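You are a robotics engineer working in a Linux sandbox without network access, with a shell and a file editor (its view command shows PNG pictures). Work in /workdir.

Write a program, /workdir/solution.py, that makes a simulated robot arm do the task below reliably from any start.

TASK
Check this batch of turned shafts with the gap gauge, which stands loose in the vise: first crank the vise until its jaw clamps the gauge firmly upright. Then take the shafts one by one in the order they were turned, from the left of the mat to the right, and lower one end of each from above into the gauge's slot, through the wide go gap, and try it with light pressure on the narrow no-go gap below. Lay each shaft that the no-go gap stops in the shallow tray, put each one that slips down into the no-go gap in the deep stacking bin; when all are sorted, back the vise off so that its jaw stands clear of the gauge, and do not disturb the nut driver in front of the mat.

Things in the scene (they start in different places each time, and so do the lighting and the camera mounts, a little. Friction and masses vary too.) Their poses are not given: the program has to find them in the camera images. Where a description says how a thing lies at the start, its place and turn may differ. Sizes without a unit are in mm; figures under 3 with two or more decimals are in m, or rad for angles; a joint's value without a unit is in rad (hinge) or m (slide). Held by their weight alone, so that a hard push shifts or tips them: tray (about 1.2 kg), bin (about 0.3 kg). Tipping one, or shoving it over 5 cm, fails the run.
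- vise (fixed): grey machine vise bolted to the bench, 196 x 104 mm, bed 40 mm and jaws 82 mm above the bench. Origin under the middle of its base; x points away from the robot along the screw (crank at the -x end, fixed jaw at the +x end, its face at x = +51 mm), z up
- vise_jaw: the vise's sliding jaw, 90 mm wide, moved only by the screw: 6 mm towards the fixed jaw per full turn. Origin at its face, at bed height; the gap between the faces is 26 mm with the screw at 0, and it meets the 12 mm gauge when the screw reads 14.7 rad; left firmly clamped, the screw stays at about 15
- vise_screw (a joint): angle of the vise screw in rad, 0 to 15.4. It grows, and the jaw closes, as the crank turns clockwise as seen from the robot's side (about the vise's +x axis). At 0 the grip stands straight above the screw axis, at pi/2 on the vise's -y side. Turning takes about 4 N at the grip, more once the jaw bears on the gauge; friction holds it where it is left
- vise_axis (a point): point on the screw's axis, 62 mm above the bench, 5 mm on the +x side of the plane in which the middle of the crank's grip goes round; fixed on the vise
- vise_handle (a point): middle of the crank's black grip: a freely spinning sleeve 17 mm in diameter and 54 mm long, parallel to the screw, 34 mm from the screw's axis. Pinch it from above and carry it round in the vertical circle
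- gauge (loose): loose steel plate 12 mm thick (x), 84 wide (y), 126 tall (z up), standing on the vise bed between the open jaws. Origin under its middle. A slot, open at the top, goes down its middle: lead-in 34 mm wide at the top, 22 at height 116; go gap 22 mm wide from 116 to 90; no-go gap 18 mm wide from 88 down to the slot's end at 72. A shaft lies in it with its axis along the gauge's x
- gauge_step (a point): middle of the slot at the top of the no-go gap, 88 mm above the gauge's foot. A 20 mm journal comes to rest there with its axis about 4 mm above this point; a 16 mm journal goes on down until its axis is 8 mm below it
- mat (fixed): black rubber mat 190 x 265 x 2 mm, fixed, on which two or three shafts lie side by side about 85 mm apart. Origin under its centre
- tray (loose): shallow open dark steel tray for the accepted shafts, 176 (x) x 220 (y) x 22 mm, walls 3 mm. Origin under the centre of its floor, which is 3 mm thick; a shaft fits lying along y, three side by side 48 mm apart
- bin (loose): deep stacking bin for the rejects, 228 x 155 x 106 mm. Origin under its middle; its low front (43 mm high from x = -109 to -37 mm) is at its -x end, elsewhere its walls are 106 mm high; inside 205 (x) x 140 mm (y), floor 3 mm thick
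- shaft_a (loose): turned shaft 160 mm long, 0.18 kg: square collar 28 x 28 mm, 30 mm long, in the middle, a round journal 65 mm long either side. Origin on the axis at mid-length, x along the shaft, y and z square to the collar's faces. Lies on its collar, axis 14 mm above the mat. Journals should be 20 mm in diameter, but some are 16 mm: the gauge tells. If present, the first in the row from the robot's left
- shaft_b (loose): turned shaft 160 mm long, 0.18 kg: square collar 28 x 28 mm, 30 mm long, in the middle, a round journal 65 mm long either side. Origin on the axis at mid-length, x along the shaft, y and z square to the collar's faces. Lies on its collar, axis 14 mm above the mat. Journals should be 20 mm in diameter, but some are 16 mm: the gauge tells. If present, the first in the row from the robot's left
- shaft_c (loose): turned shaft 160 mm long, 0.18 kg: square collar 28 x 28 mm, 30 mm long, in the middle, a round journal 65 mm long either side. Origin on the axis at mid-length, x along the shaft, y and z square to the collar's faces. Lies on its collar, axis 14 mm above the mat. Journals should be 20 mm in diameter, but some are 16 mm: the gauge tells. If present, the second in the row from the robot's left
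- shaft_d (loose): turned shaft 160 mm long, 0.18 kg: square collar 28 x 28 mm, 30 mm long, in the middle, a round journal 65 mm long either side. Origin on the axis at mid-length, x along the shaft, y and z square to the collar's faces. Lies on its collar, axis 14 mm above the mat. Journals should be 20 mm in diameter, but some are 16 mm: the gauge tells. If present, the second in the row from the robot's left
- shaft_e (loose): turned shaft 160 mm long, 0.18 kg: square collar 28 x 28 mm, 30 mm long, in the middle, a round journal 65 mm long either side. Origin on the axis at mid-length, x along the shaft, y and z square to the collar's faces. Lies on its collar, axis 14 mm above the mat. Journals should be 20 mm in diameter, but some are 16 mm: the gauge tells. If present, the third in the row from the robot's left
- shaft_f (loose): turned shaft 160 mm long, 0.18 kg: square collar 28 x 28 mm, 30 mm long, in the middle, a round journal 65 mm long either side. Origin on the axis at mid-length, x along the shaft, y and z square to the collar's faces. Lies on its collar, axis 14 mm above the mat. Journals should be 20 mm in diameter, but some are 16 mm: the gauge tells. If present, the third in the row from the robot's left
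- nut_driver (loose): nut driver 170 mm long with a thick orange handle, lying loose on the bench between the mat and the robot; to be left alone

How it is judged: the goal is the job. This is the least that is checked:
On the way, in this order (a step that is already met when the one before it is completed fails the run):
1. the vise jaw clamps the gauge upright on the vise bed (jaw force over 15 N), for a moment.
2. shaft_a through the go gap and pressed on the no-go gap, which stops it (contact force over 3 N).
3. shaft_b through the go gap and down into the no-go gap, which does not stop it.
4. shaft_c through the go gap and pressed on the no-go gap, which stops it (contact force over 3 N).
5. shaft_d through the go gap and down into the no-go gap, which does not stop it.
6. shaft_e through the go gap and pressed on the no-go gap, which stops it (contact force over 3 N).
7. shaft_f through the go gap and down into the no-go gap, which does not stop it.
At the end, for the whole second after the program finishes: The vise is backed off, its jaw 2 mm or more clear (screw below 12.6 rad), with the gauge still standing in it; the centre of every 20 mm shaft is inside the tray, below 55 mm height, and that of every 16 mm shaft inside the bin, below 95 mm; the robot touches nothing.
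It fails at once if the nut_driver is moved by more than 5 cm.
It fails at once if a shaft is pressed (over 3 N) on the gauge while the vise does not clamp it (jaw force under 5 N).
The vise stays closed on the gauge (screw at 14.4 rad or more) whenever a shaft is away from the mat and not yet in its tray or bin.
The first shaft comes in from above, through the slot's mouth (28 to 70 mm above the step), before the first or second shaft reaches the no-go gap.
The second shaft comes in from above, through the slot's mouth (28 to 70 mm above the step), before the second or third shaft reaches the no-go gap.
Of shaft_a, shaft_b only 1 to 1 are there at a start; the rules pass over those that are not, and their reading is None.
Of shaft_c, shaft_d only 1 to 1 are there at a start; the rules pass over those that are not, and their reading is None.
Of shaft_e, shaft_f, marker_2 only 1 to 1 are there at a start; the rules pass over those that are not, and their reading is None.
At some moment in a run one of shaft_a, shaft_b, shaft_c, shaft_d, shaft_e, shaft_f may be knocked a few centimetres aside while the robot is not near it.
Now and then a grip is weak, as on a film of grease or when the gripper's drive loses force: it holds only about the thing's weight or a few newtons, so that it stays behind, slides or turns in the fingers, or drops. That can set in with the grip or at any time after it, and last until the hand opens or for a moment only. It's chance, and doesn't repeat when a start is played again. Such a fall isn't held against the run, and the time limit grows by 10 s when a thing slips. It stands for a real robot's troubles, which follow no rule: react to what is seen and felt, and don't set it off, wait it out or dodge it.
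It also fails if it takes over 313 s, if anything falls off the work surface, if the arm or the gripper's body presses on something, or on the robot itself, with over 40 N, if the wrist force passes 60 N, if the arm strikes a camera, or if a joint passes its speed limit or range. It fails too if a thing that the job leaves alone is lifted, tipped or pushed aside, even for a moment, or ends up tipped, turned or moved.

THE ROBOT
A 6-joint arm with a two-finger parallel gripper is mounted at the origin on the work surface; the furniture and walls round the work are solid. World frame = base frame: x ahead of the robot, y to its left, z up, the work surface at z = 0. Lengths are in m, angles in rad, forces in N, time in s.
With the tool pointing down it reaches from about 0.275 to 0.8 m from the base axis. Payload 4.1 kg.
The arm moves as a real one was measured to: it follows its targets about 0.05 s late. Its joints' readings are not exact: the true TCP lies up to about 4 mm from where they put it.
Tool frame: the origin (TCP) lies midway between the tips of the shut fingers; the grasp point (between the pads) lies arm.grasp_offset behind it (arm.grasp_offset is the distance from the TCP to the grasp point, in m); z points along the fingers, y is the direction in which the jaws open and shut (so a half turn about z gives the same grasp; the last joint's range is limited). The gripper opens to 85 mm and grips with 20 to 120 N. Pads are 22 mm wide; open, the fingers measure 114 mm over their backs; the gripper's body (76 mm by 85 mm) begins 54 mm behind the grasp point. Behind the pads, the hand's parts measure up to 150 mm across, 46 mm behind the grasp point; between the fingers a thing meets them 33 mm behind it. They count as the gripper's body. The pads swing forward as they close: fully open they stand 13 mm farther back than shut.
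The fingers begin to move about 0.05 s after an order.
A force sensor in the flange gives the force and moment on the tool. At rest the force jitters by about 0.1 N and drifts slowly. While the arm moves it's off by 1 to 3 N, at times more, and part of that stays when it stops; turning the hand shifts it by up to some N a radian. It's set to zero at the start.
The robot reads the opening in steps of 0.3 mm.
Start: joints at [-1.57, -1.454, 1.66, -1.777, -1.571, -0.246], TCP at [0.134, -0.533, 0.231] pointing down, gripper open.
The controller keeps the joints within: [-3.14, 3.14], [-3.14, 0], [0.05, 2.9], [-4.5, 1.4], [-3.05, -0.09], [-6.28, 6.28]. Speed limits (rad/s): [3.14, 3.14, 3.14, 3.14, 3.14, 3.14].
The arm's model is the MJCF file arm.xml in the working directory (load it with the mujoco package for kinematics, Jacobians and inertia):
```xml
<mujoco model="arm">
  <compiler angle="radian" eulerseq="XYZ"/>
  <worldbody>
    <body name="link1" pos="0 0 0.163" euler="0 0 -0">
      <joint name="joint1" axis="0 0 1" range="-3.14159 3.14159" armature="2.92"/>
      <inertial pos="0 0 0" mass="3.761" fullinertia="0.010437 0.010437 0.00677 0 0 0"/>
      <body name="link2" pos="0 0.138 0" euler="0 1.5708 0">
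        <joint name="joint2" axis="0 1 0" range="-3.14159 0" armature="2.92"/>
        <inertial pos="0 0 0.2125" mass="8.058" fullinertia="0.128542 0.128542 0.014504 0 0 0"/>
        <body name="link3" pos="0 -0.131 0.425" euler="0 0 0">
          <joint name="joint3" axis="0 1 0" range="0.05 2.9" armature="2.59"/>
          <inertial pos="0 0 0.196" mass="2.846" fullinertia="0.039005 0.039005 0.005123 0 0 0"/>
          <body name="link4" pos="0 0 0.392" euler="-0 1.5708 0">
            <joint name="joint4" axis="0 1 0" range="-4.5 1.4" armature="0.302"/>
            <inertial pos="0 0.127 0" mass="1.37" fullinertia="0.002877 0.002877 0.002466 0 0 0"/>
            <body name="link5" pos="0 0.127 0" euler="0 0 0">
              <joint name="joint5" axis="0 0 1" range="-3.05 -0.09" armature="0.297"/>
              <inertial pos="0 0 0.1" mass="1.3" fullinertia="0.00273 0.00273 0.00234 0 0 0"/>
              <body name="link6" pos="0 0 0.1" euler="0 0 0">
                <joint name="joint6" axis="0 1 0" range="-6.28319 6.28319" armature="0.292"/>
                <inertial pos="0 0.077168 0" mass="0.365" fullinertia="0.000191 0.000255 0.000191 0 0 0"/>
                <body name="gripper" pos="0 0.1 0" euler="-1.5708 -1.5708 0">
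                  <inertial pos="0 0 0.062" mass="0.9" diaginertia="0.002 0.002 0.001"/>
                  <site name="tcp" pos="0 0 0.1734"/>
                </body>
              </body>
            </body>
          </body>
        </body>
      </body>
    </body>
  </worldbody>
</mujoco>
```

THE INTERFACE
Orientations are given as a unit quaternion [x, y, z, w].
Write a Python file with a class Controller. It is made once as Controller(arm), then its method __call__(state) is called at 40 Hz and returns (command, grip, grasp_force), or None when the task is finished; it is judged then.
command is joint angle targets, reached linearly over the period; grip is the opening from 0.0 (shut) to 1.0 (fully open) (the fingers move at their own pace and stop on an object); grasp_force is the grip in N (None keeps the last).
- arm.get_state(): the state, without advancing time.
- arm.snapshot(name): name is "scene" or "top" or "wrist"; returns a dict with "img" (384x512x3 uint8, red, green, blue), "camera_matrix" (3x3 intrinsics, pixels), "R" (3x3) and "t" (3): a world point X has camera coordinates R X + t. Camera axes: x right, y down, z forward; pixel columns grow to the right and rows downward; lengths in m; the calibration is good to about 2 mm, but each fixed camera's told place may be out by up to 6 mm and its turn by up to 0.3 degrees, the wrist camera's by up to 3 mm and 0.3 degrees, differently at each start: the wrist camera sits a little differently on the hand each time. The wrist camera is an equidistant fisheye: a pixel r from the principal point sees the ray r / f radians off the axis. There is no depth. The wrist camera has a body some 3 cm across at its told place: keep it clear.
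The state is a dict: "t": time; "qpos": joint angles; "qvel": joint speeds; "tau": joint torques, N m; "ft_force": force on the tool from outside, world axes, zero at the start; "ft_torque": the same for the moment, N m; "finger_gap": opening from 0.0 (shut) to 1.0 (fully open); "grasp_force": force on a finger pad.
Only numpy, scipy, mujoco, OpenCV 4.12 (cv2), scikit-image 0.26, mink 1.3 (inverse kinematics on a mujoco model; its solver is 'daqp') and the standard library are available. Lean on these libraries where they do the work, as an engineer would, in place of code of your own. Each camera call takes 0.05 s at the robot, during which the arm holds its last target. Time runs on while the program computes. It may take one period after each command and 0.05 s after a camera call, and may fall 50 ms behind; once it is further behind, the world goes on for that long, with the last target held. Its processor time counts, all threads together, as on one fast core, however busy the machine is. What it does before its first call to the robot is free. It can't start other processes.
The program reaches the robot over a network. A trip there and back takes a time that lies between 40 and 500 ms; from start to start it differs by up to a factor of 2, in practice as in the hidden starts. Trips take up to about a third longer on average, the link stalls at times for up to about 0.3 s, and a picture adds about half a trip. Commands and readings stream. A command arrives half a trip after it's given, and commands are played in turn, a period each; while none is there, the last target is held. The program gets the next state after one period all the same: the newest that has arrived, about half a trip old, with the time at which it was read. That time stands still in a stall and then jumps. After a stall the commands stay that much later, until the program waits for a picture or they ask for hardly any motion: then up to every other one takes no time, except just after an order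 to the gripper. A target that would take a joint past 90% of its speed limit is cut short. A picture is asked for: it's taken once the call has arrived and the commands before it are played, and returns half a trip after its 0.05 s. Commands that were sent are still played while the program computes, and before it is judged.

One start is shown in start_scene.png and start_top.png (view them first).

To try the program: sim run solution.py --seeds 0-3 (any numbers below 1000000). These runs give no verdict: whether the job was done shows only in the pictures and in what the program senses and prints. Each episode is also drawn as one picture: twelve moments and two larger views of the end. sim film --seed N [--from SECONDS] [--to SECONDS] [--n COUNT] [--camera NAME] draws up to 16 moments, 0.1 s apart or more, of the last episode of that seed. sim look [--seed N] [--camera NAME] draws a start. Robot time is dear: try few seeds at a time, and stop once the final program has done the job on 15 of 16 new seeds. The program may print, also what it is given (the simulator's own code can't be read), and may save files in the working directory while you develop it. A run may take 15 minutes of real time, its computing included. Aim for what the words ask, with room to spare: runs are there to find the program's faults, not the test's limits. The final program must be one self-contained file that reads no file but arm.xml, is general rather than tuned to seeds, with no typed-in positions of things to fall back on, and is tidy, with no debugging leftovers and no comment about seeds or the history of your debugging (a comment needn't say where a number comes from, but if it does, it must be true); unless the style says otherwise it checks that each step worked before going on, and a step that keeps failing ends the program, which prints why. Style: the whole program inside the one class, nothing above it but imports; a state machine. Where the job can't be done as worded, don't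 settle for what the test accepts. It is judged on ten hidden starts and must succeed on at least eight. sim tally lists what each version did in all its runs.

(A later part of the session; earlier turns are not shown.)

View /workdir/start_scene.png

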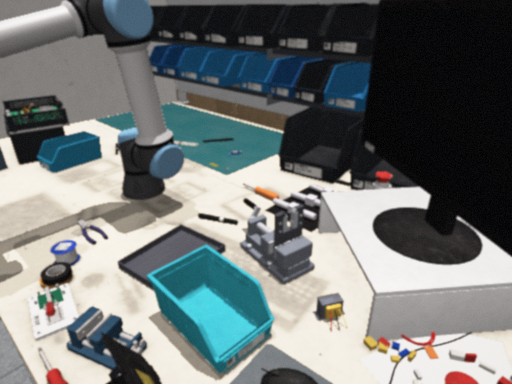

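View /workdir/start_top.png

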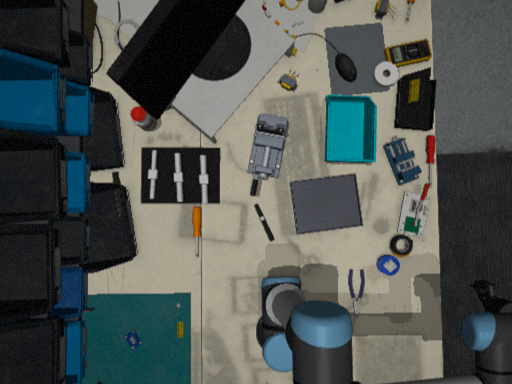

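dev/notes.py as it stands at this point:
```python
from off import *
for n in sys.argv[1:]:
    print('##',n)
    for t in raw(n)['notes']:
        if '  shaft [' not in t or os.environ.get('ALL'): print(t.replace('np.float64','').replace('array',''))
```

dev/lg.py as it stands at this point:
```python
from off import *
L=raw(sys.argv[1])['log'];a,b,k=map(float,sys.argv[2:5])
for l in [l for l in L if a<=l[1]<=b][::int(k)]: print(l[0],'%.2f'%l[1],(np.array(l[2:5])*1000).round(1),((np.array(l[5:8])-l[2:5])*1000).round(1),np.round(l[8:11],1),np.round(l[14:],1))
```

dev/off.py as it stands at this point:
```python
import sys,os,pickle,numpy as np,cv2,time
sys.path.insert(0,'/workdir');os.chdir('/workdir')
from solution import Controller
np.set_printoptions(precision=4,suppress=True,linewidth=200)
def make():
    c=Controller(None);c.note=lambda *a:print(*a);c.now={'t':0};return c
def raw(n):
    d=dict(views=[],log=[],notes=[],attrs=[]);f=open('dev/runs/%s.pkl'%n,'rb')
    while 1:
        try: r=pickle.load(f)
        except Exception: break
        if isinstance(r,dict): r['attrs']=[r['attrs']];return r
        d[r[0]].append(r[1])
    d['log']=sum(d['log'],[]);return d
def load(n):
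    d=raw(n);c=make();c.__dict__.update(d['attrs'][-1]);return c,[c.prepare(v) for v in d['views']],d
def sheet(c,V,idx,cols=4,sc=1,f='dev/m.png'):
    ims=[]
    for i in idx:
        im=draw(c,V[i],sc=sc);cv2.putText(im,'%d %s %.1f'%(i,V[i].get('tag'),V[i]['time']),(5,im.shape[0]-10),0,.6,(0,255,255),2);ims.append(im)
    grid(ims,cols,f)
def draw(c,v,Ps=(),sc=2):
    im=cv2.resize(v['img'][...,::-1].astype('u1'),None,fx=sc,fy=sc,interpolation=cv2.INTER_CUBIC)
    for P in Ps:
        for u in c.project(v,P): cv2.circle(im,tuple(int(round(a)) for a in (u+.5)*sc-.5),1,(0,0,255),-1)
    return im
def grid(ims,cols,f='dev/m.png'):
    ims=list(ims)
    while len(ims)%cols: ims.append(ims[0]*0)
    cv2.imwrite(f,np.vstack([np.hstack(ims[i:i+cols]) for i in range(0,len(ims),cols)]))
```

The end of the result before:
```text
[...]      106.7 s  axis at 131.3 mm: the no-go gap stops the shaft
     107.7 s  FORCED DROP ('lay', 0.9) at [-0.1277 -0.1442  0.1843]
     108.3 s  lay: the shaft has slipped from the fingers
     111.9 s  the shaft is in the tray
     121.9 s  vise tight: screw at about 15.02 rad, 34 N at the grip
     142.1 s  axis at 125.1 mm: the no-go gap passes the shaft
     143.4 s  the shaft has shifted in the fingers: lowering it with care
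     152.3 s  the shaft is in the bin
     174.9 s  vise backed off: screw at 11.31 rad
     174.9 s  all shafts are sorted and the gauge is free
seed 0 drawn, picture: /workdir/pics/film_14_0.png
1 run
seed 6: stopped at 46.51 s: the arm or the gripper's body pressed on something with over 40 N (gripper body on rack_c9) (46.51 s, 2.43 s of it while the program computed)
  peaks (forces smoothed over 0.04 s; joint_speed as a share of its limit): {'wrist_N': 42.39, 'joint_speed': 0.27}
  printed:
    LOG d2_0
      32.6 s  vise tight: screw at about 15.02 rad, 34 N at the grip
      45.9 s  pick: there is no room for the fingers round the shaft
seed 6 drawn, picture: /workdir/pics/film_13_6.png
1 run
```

```bash
cd /workdir; python dev/notes.py d2_0 | tail -12;python dev/notes.py d1_0 | grep -vE 'screw|crank|tray \[|bin \['; python dev/lg.py d2_0 43.5 47 10; python dev/lg.py d1_0 135 142 10; python - <<'E'
import sys;sys.path.insert(0,'dev')
from off import *
c,V,d=load('d2_0');sheet(c,V,range(len(V)-3,len(V)),3,f='dev/m2.png');c,V,d=load('d1_0');print(len(V));sheet(c,V,range(12,44))
E
```

View /workdir/pics/film_13_6.png

View /workdir/dev/m2.png

```text
   7.5 [3] camera [ 0.0006 -0.0009  0.0011] 0.8017
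   7.5 [3] vise [0.5873 0.0973 0.0016 0.0624] 0.901
   7.5 [3] screw 2.8847 2.6222 1.0
  31.2 [3] crank 15.0229 33.9 [-2.6588 -0.3738 -0.2538] [-0.002   0.0004  0.0011] 0.0151
  32.6 [3] == vise tight: screw at about 15.02 rad, 34 N at the grip
  36.1 [6] screw 14.9562 15.2617 1.0
  36.1 [6] gauge 0.0001 -0.0002 0.8636
  37.9 [7] bin [ 0.6619 -0.1239  0.0033 -0.0024] 1.0
  40.4 [9] tray [ 0.434  -0.2397 -0.0015  0.1271] 0.9847
  45.9 [12] pick [ 0.5281  0.4946  0.0164  0.128  -0.0112  0.01  ] 0.8225 0.8913
  45.9 [12] grasp ((-0.01170066154378804), (-0.006950661543788039), (([0.4584, 0.4883, 0.0112]), ([0.128, 0.   , 0.4  ]), (0.026367768466301456), (-0.07)))
  45.9 [12] == pick: there is no room for the fingers round the shaft
## d1_0
   0.2 [0] layout [ 0.6489 -0.14    0.     -0.0524] [0.5238 0.3192 0.     0.1047] [ 0.3737 -0.2259  0.      0.0524] [ 0.611   0.0316  0.     -0.2094]
   7.2 [3] camera [ 0.0021 -0.0009 -0.0003] 0.7586
   7.2 [3] vise [ 0.6064  0.0288  0.0023 -0.1865] 0.8193
  34.2 [6] gauge 0.0081 -0.0007 0.9318
  43.4 [12] pick [ 0.4973  0.4026  0.0194  0.226  -0.0127  0.0103] 0.9493 0.9457
  43.4 [12] grasp (0.004, 0.004, (([0.4973, 0.4026, 0.0103]), ([0.226, 0.   , 0.   ]), 0.046, (0.0)))
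  47.4 [12] gripped 0.026 [-0.3279 -0.2785  4.3705] False
  51.0 [13] held [ 0.0027  0.0008 -0.0003] [-0.0025 -0.0115 -0.    ] 0.6724 0.026
  51.0 [13] gauge 0.0075 -0.0003 0.9318
  53.9 [13] == FORCED DROP ('gauge', 5.0) at [-0.0051  0.0075  0.1375]
  54.5 [13] == gauge: the shaft has slipped from the fingers
  60.7 [17] pick [ 0.6025  0.041   0.1181 -0.2582 -0.3209  0.0103] 0.7283 0.7391
  60.7 [17] grasp (0.004, 0.004, (([0.605 , 0.0404, 0.1106]), ([-0.2582, -0.3209,  0.    ]), 0.046, (0.0)))
  64.8 [17] gripped 0.0315 [-1.5172 -0.7028  2.345 ] False
  66.9 [18] held [0.0025 0.0002 0.0023] [-0.0133  0.0295 -0.    ] 0.6379 0.0315
  66.9 [18] == gauge: the shaft has shifted in the fingers
  66.9 [18] room (([0.5055, 0.3977, 0.0183]), ((0.10471975511965978), 0, 0)) 0.018
  91.9 [24] pick [0.4286 0.4048 0.0184 0.1217 0.0044 0.01  ] 0.8886 0.9783
  91.9 [24] grasp (0.004, 0.004, (([0.4286, 0.4048, 0.0103]), ([0.1217, 0.    , 0.    ]), 0.046, (0.0)))
  95.9 [24] gripped 0.026 [-1.4198 -1.2507  4.9866] False
  99.5 [25] held [0.0026 0.0008 0.0003] [-0.0019 -0.0071 -0.    ] 0.6724 0.026
  99.5 [25] gauge 0.0074 -0.0003 0.9318
 105.5 [25] pressed True 0.1313 [-1.6766 -0.6698  7.3457] -0.0003
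 106.7 [25] == axis at 131.3 mm: the no-go gap stops the shaft
 106.7 [25] room (([ 0.3228, -0.2174,  0.0193]), ((-1.5323624042229287), 0, 0.0)) 0.003
 107.7 [25] == FORCED DROP ('lay', 0.9) at [-0.1277 -0.1442  0.1843]
 108.3 [25] == lay: the shaft has slipped from the fingers
 111.9 [28] == the shaft is in the tray
 126.0 [33] pick [ 0.5183  0.3237  0.0195  0.1839 -0.0052  0.0082] 0.9457 0.9783
 126.0 [33] grasp (0.004, 0.004, (([0.5183, 0.3237, 0.0103]), ([0.1839, 0.    , 0.    ]), 0.046, (0.0)))
 129.8 [33] gripped 0.026 [-0.462  -0.7821  4.5339] False
 133.0 [34] held [ 0.0031  0.0006 -0.0005] [ 0.0005  0.0449 -0.    ] 0.7414 0.0255
 133.0 [34] gauge 0.0075 -0.0004 0.9318
 140.9 [34] pressed True 0.1251 [-1.9091  0.2966  7.4369] 0.0
 142.1 [34] == axis at 125.1 mm: the no-go gap passes the shaft
 143.4 [35] held [-0.0008  0.0004 -0.0068] [ 0.0009  0.0246 -0.    ] 0.6897 0.0255
 143.4 [35] == the shaft has shifted in the fingers: lowering it with care
 149.7 [35] laid False [-0.0001  0.      0.0103] [-0.3668  0.0071 -0.2167]
 152.3 [36] cover 1.0003
 152.3 [36] == the shaft is in the bin
 174.9 [43] gauge 0.0081 -0.0006 0.9318
 174.9 [43] == all shafts are sorted and the gauge is free
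choose 43.51 [483.1 340.2 190.1] [ 3.6 36.3 -0.1] [ 0.6 -0.  -0.6] [85.1  0. ]
choose 43.77 [486.6 376.9 189.8] [0.9 8.  0.2] [ 0.6  0.6 -0.4] [85.1  0. ]
choose 44.02 [487.5 385.  190. ] [ 0.  -0.1  0. ] [ 0.4  0.3 -0.1] [85.1  0. ]
pick 44.83 [487.6 386.7 188.9] [ -0.2  22.4 -16.4] [ 0.6 -1.1  0.1] [85.1  0. ]
pick 45.08 [487.6 419.5 165.1] [ -0.2  37.6 -27.6] [1.1 0.3 0.1] [85.1  0. ]
pick 45.33 [487.3 467.8 129.6] [  0.   24.5 -17.8] [-0.1  0.4 -0.5] [85.1  0. ]
pick 45.58 [487.  494.8 109.7] [0.3 0.  0.3] [ 0.3  0.7 -0.7] [85.1  0. ]
search 46.12 [487.3 494.8 110.2] [ 0.1  0.  16.5] [ 0.6  0.2 -1.2] [85.1  0. ]
search 46.37 [487.3 494.8 134.2] [ 0.   0.  15.8] [ 0.1  0.2 -0.2] [85.1  0. ]
gauge 135.00 [602.8  37.1 152.9] [ 0.1 -0.  -2.3] [0.2 0.1 0.4] [25.5 94.7]
gauge 135.26 [602.8  37.1 150. ] [ 0.1 -0.  -2.9] [ 0.1 -0.   0.2] [25.5 94.7]
gauge 135.50 [602.8  37.1 146.7] [ 0.1 -0.  -3. ] [-0.5  0.1 -0.1] [25.5 94.7]
gauge 135.76 [602.8  37.1 143.2] [ 0.1 -0.  -2.8] [ 0.6 -0.1  0.4] [25.5 94.7]
gauge 136.00 [602.8  37.1 140. ] [ 0.1 -0.  -2.9] [ 0.2 -0.1  0.1] [25.5 94.7]
gauge 136.25 [602.8  37.1 136.7] [ 0.1 -0.  -2.1] [ 0.3 -0.2  0.3] [25.5 94.7]
gauge 136.50 [602.8  37.1 134.3] [ 0.1 -0.  -1.3] [0.4 0.1 0.2] [25.5 94.7]
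gauge 136.76 [602.8  37.1 132.7] [ 0.1 -0.  -0.8] [-0.2  0.1  0.4] [25.5 94.7]
gauge 137.00 [602.8  37.1 131.8] [ 0.1 -0.  -0.7] [-0.2 -0.1  0.4] [25.5 94.7]
gauge 137.26 [602.8  37.1 130.8] [ 0.1 -0.  -0.7] [ 0.1 -0.3  0.3] [25.5 94.7]
gauge 137.50 [602.8  37.1 129.8] [ 0.1 -0.  -0.7] [ 0.1 -0.2  0.2] [25.5 94.7]
gauge 137.75 [602.8  37.1 128.9] [ 0.1 -0.  -0.7] [ 0.2 -0.2  0.2] [25.5 94.7]
gauge 138.01 [602.8  37.1 127.9] [ 0.1 -0.  -0.7] [ 0.2 -0.1  0.4] [25.5 94.7]
gauge 138.26 [602.8  37.1 126.9] [ 0.1 -0.  -0.7] [ 0.  -0.2  0. ] [25.5 94.7]
gauge 138.48 [602.8  37.1 126.1] [ 0.1 -0.  -0.7] [0.4 0.1 0.3] [25.5 94.7]
gauge 138.76 [602.8  37.1 125.2] [ 0.1 -0.  -0.5] [0.2 0.2 0.1] [25.5 94.7]
gauge 138.99 [602.8  37.1 124.5] [ 0.1 -0.  -0.7] [-0.1 -0.   0.2] [25.5 94.7]
gauge 139.26 [602.8  37.1 123.5] [ 0.1 -0.  -0.6] [-0.1 -0.1  0.3] [25.5 94.7]
gauge 139.50 [602.8  37.1 122.5] [ 0.1 -0.  -0.7] [ 0.  -0.  -0.1] [25.5 94.7]
gauge 139.76 [602.8  37.1 121.5] [ 0.1 -0.  -0.6] [-0.2 -0.1  0.2] [25.5 94.7]
gauge 140.01 [602.8  37.1 120.6] [ 0.1 -0.  -0.6] [-0.4 -0.1  0.1] [25.5 94.7]
gauge 140.24 [603.   37.  119.9] [-0.1  0.  -0.8] [-0.8  0.1  3.3] [25.5 95.1]
gauge 140.50 [603.1  37.  119.5] [-0.2  0.  -0.6] [-1.6  0.2  6.8] [25.5 95.5]
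gauge 140.75 [603.2  37.  119.4] [-0.3  0.  -0.6] [-1.8  0.3  7.4] [25.5 95.7]
gauge 141.00 [603.2  37.  119.3] [-0.3  0.   3.8] [-1.9  0.2  7.8] [25.5 95.7]
gauge 141.25 [602.7  37.1 126. ] [ 0.2 -0.  13.4] [ 0.2  0.3 -0.8] [25.5 95. ]
gauge 141.51 [602.8  37.1 144.1] [ 0.1 -0.  12.5] [ 0.7  0.1 -0.5] [25.5 95. ]
gauge 141.76 [602.9  37.  159.9] [ 0.  -0.   4.2] [ 0.  -0.2  0.1] [25.5 95. ]
gauge 142.00 [602.6  37.1 166.8] [ 0.3 -0.  16.8] [-0.   0.6 -1. ] [25.5 95. ]
44
```

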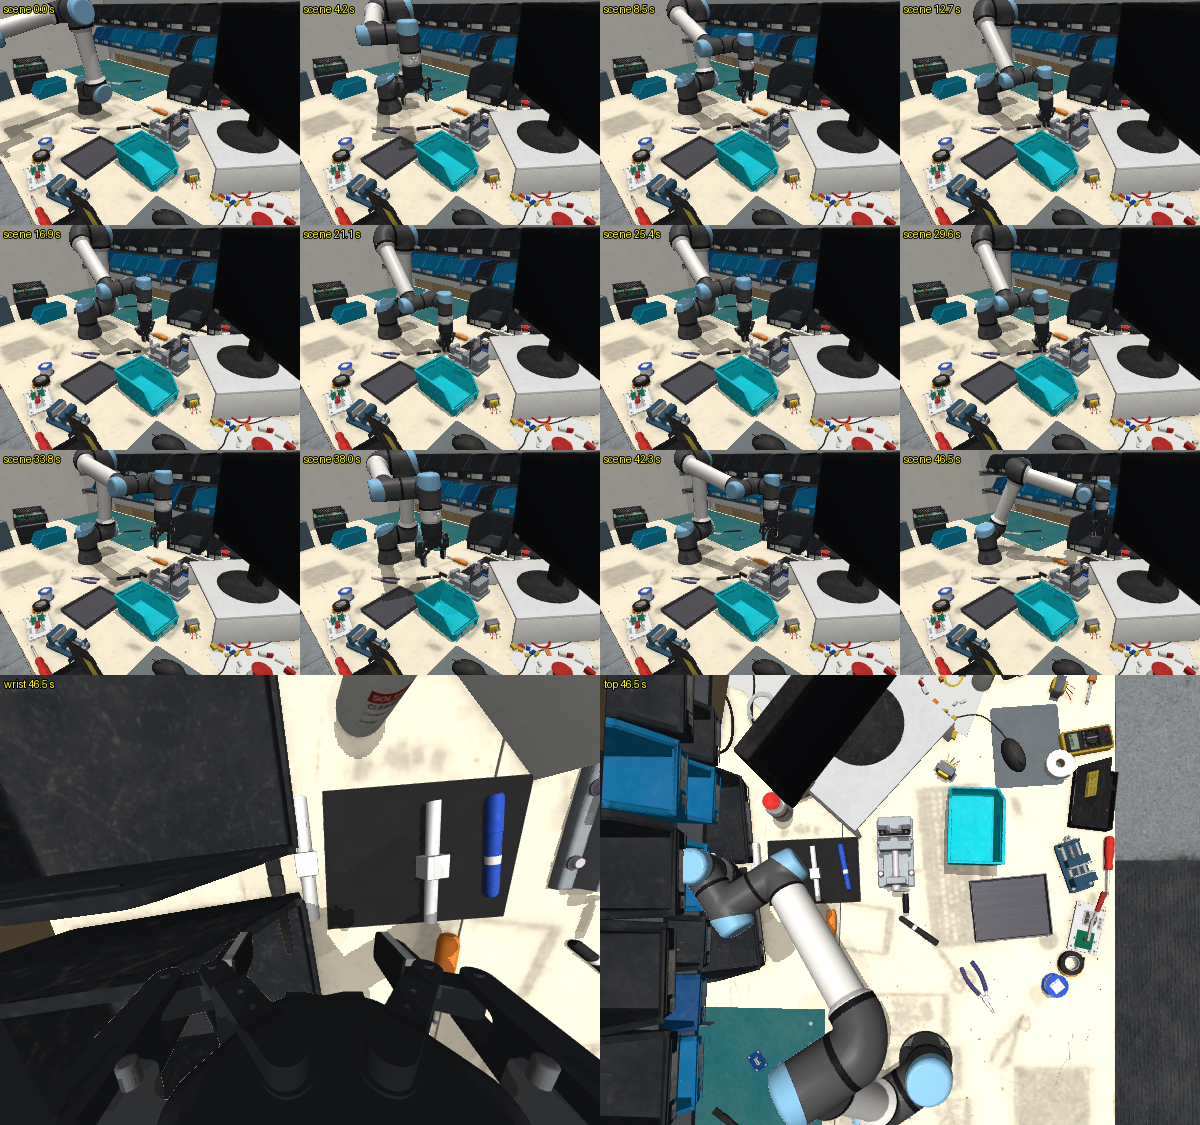

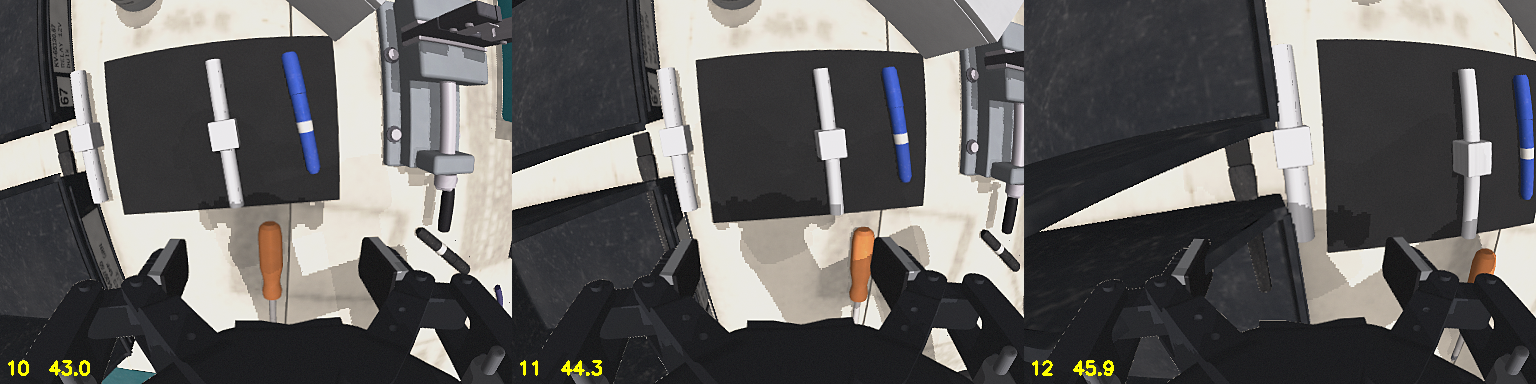

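View /workdir/dev/m.png

```bash
cd /workdir; sim film --seed 0 --from 63 --to 77 --n 16 --camera wrist; python dev/lg.py d1_0 69 76 10;  python dev/lg.py d1_0 129.5 134 8
```

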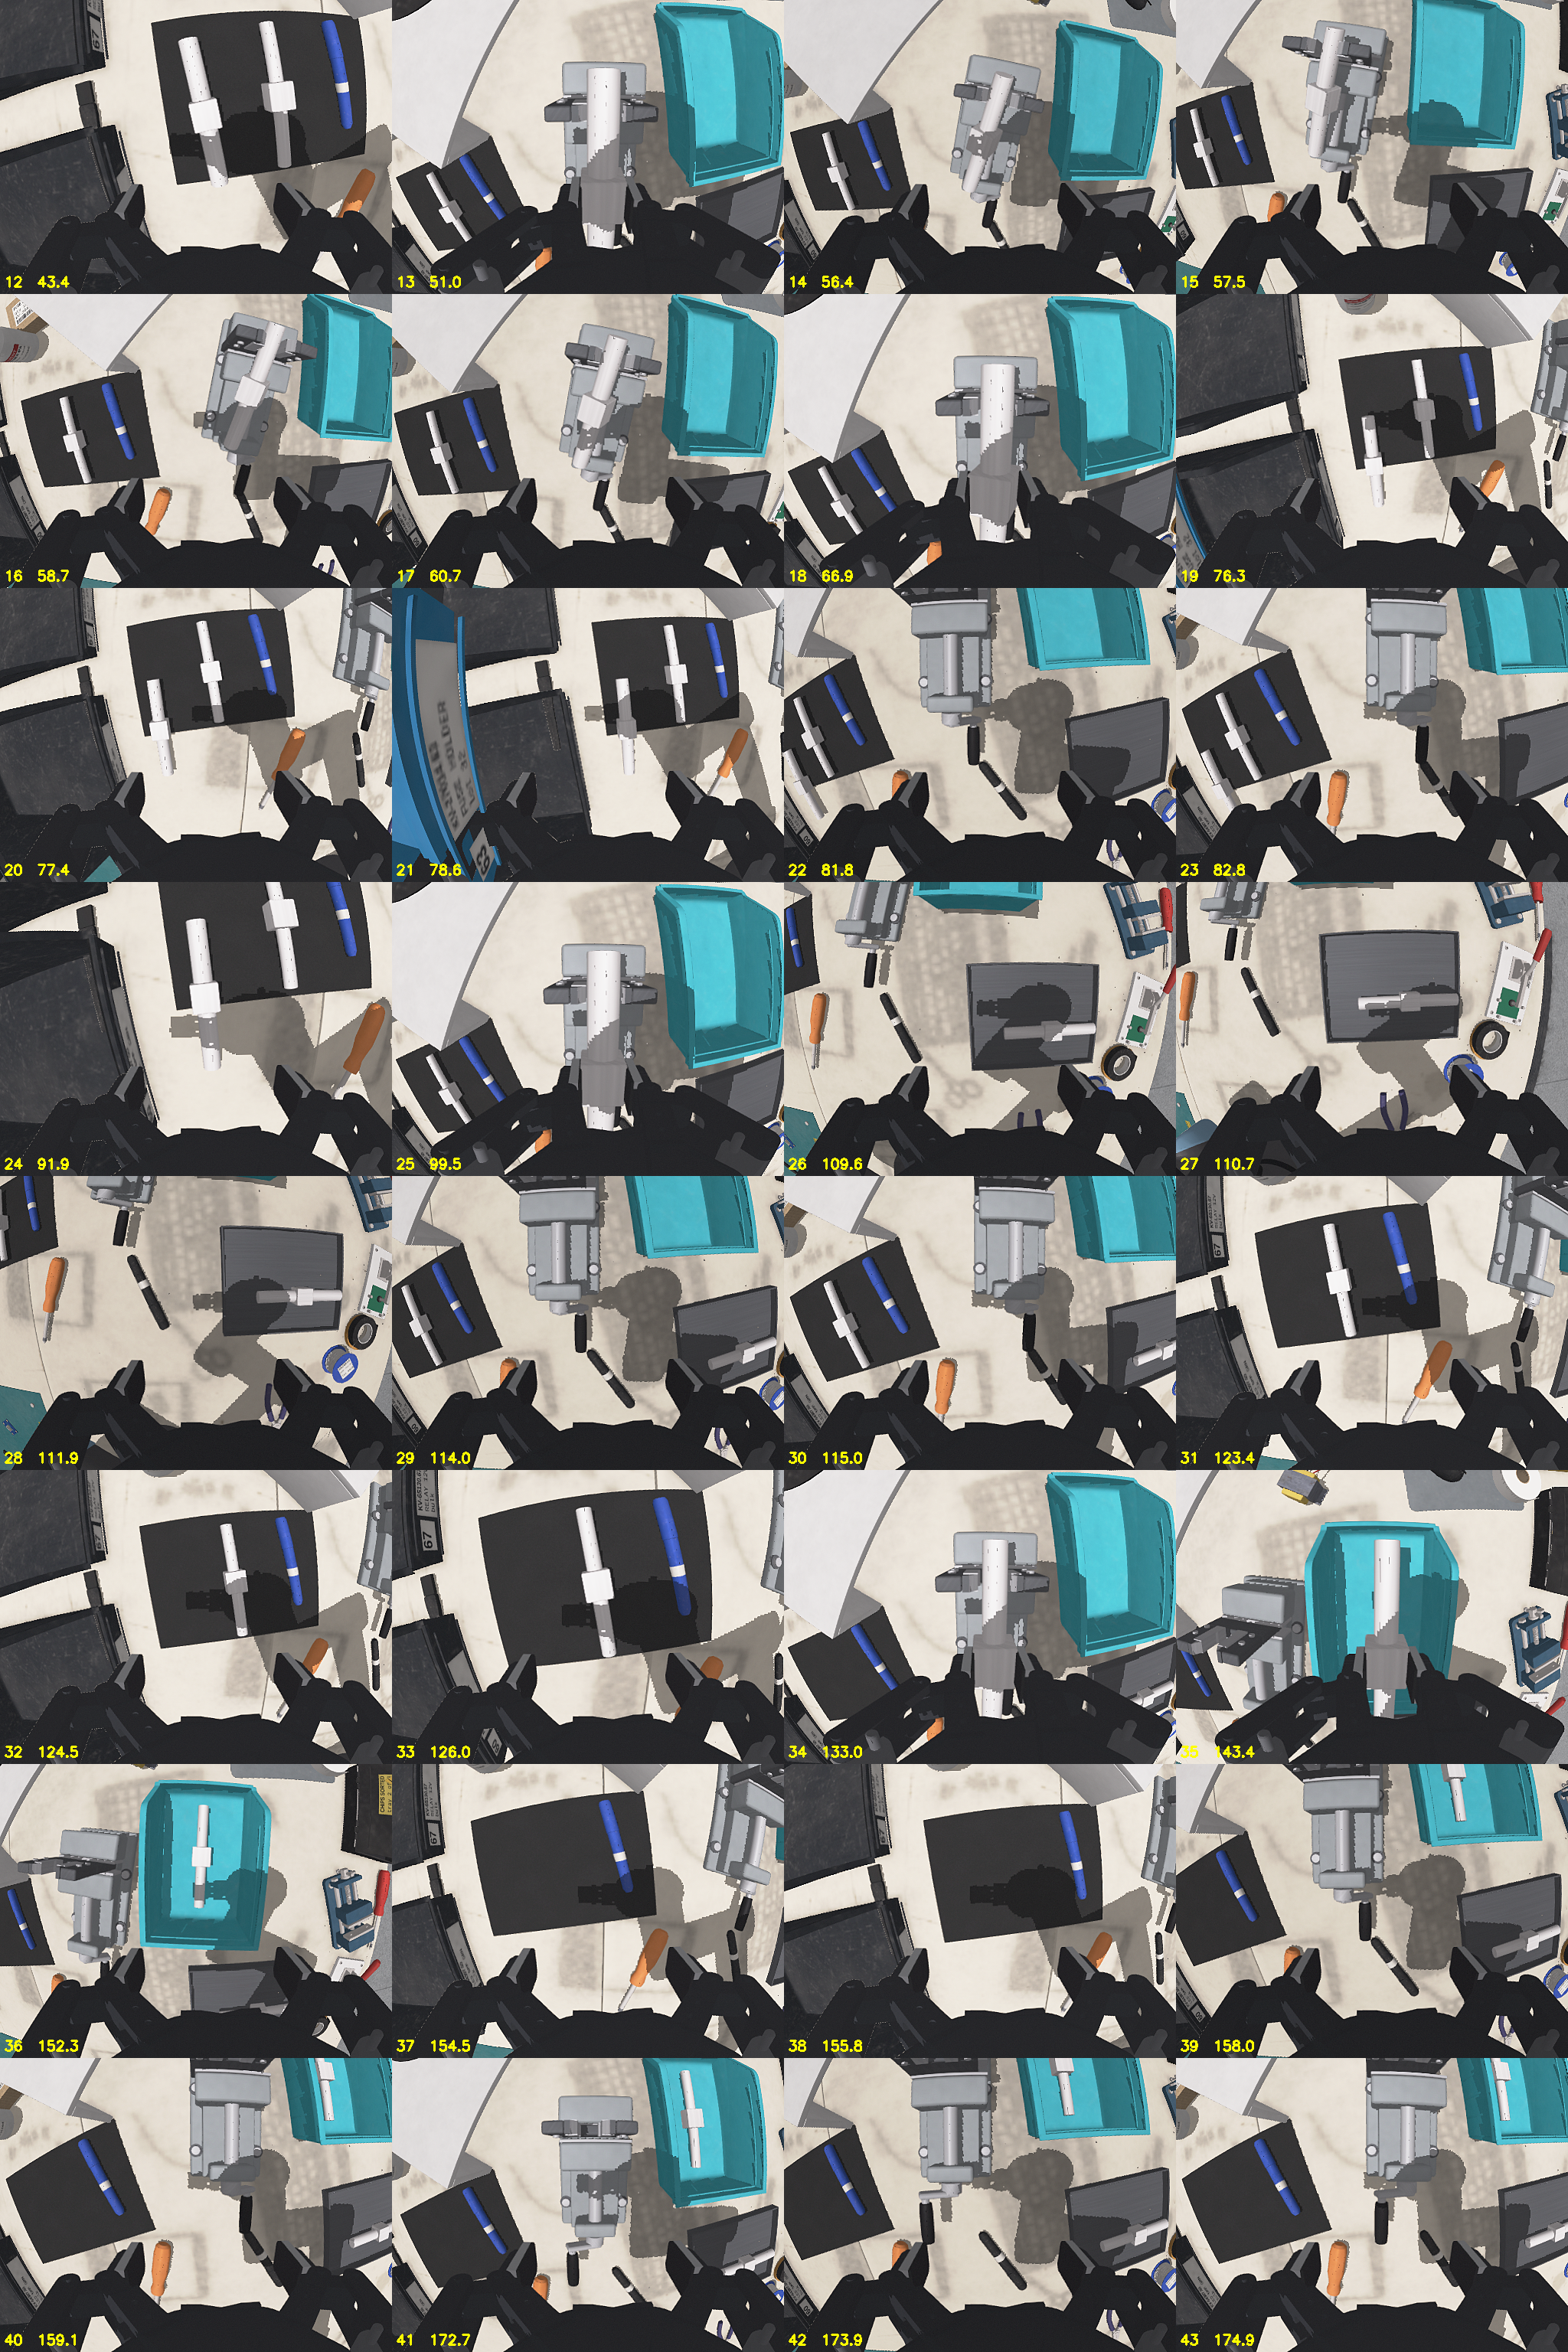

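```text
picture: /workdir/pics/part_2_0.png
set_down 69.00 [505.4 397.7 114.2] [  0.1   0.  -35.4] [-1.7 -0.7 -0.6] [31.5 79.8]
set_down 69.25 [505.1 397.5  72.4] [ 0.4  0.2 -2.1] [-2.  -1.3 -2.2] [31.5 79.8]
set_down 69.51 [505.3 397.7  70. ] [0.1 0.1 0.2] [-1.4 -1.6 -0.8] [31.5 79.8]
set_down 69.76 [505.4 397.7  69.5] [ 0.1  0.  -2.6] [ 0.1 -0.1  0.4] [31.5 79.8]
set_down 70.00 [505.3 397.7  65.8] [ 0.1  0.1 -2.7] [0.1 0.1 0.4] [31.5 79.8]
set_down 70.25 [505.3 397.7  62.1] [ 0.1  0.1 -2.7] [-0.1 -0.7  0.6] [31.5 79.8]
set_down 70.51 [505.3 397.7  58.2] [ 0.1  0.1 -2.5] [0.3 0.2 0.5] [31.5 79.8]
set_down 70.76 [505.3 397.7  54.4] [ 0.1  0.1 -2.5] [-0.1  0.1  0.5] [31.5 79.8]
set_down 70.99 [505.3 397.7  50.9] [ 0.1  0.1 -2.8] [-0.4  0.1 -0.1] [31.5 79.8]
set_down 71.24 [505.3 397.7  47.2] [ 0.1  0.1 -2.8] [-0.1 -0.1  0.1] [31.5 79.8]
set_down 71.51 [505.3 397.7  43.2] [ 0.1  0.1 -2.5] [0.1 0.  0.3] [31.5 79.8]
set_down 71.76 [505.3 397.7  39.4] [ 0.1  0.1 -2.5] [ 0.2 -0.2  0.1] [31.5 79.8]
set_down 72.00 [505.3 397.7  35.8] [ 0.1  0.1 -2.7] [ 0.  -0.5  0.3] [31.5 79.8]
set_down 72.26 [505.3 397.7  31.9] [ 0.1  0.1 -2.5] [0.3 0.1 0.3] [31.5 79.8]
set_down 72.50 [505.3 397.7  28.3] [ 0.1  0.1 -2.7] [ 0.4 -0.2  0.4] [31.5 79.8]
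set_down 72.76 [505.3 397.7  24.4] [ 0.1  0.1 -2.5] [ 0.1 -0.3  0.2] [31.5 79.8]
set_down 73.01 [505.3 397.7  20.7] [ 0.1  0.1 -2.5] [ 0.2 -0.1  0.1] [31.5 79.8]
set_down 73.26 [505.3 397.7  16.9] [ 0.1  0.1 -2.5] [ 0.2 -0.4  0.5] [31.5 79.8]
set_down 73.49 [505.6 397.8  14. ] [-0.1 -0.   0.1] [-3.5 -3.5 14.2] [31.5 81.6]
set_down 73.76 [505.7 397.8  14.4] [-0.2 -0.1 -0.3] [ 0.1 -0.1  4.4] [31.5 80.3]
set_down 74.00 [505.6 397.7  14.1] [-0.  0.  5.] [0.3 0.1 1.9] [42.4  0. ]
set_down 74.25 [505.4 397.6  25.1] [ 0.2  0.1 23.9] [ 0.2 -0.9  1.5] [42.4  0. ]
set_down 74.38 [505.6 397.8  42.6] [-0.  -0.  23.5] [-0.3 -0.9  2.2] [42.4  0. ]
set_down 74.75 [505.3 397.6  57.2] [ 0.2  0.1 62.4] [-0.3 -0.1  0.3] [42.4  0. ]
set_down 75.00 [505.5 397.7 101.1] [ 0.1  0.1 71.8] [ 0.  -0.3  1.3] [42.4  0. ]
search 75.25 [505.7 397.8 159.9] [-1.3 -0.1 30.2] [-0.3  0.3  2.9] [42.4  0. ]
search 75.50 [505.5 397.8 186. ] [-8.4 -0.1 36.2] [ 0.5 -0.1  1.3] [43.8  0. ]
search 75.76 [499.1 397.8 213.8] [-3.6 -0.  16.2] [-0.3  0.5  2.4] [79.9  0. ]
pick 129.51 [518.3 323.7  10.2] [0.  0.  0.1] [ 0.2 -0.  -0. ] [46.  0.]
pick 129.71 [518.5 323.7  10.6] [-0.2  0.  -0.3] [-0.3 -0.4  1.5] [26.  89.4]
pick 129.91 [518.5 323.7  10.6] [-0.2 -0.1  1. ] [-0.4 -0.9  4.3] [26.  89.8]
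pick 130.11 [518.1 323.6  12.1] [ 0.2  0.1 12.7] [ 0.  -0.3 -2.8] [26.  89.2]
pick 130.30 [518.1 323.6  25.2] [ 0.2  0.1 16.6] [-0.2 -0.5 -2.6] [26.  89.2]
pick 130.50 [518.3 323.7  42.3] [0.1 0.  8. ] [-0.7 -0.1 -1.9] [26.  89.2]
pick 130.71 [518.3 323.7  50.7] [ 0.1  0.  19.5] [ 0.7 -0.3 -3.1] [26.  89.2]
pick 130.90 [518.  323.5  71.2] [ 0.3  0.1 43.4] [ 0.1 -0.2 -2.7] [26.  89.2]
pick 131.10 [518.2 323.6 116.3] [ 0.1  0.  44.1] [-0.7 -0.1 -2.1] [26.  89.2]
pick 131.31 [518.4 323.7 163.6] [-0.  -0.  21.1] [ 0.2  0.2 -1. ] [26.  89.2]
gauge 131.50 [518.5 323.7 185.1] [  4.5 -15.9   0.1] [ 0.6  0.2 -0.6] [26.  89.2]
gauge 131.71 [523.7 305.  185. ] [ 13.5 -45.4   0.5] [-0.3  1.6 -1.8] [26.  89.2]
gauge 131.91 [538.6 254.6 185.4] [ 18.1 -61.1   0.7] [-0.5  1.4 -1.7] [26.  89.2]
gauge 132.11 [558.4 187.7 186. ] [ 18.6 -63.1   0.6] [-0.1  1.1 -1.8] [26.  89.1]
gauge 132.30 [577.8 121.9 186.4] [ 16.  -54.    0.6] [-0.7  1.5 -1.5] [25.5 94.6]
gauge 132.51 [594.8  64.1 186.9] [  7.7 -25.7   0.4] [ 1.   1.2 -1.8] [25.5 94.6]
gauge 132.71 [602.6  37.4 187. ] [ 0.3 -0.4  0.3] [ 1.  -0.1 -2. ] [25.5 94.7]
gauge 133.13 [602.8  37.  187. ] [  0.1   0.  -10.3] [ 0.5  1.7 -1.4] [25.5 94.7]
gauge 133.32 [602.9  37.  176. ] [ 0.   0.  -7.7] [ 1.4  1.2 -1.1] [25.5 94.7]
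gauge 133.53 [602.7  37.1 167.9] [ 0.2 -0.   0.4] [ 0.6  1.6 -1.8] [25.5 94.7]
gauge 133.72 [602.8  37.  168.1] [ 0.1 -0.  -1.5] [-0.1 -0.1  0.2] [25.5 94.7]
gauge 133.93 [602.8  37.1 166.2] [ 0.1 -0.  -2.3] [0.  0.4 0. ] [25.5 94.7]
```

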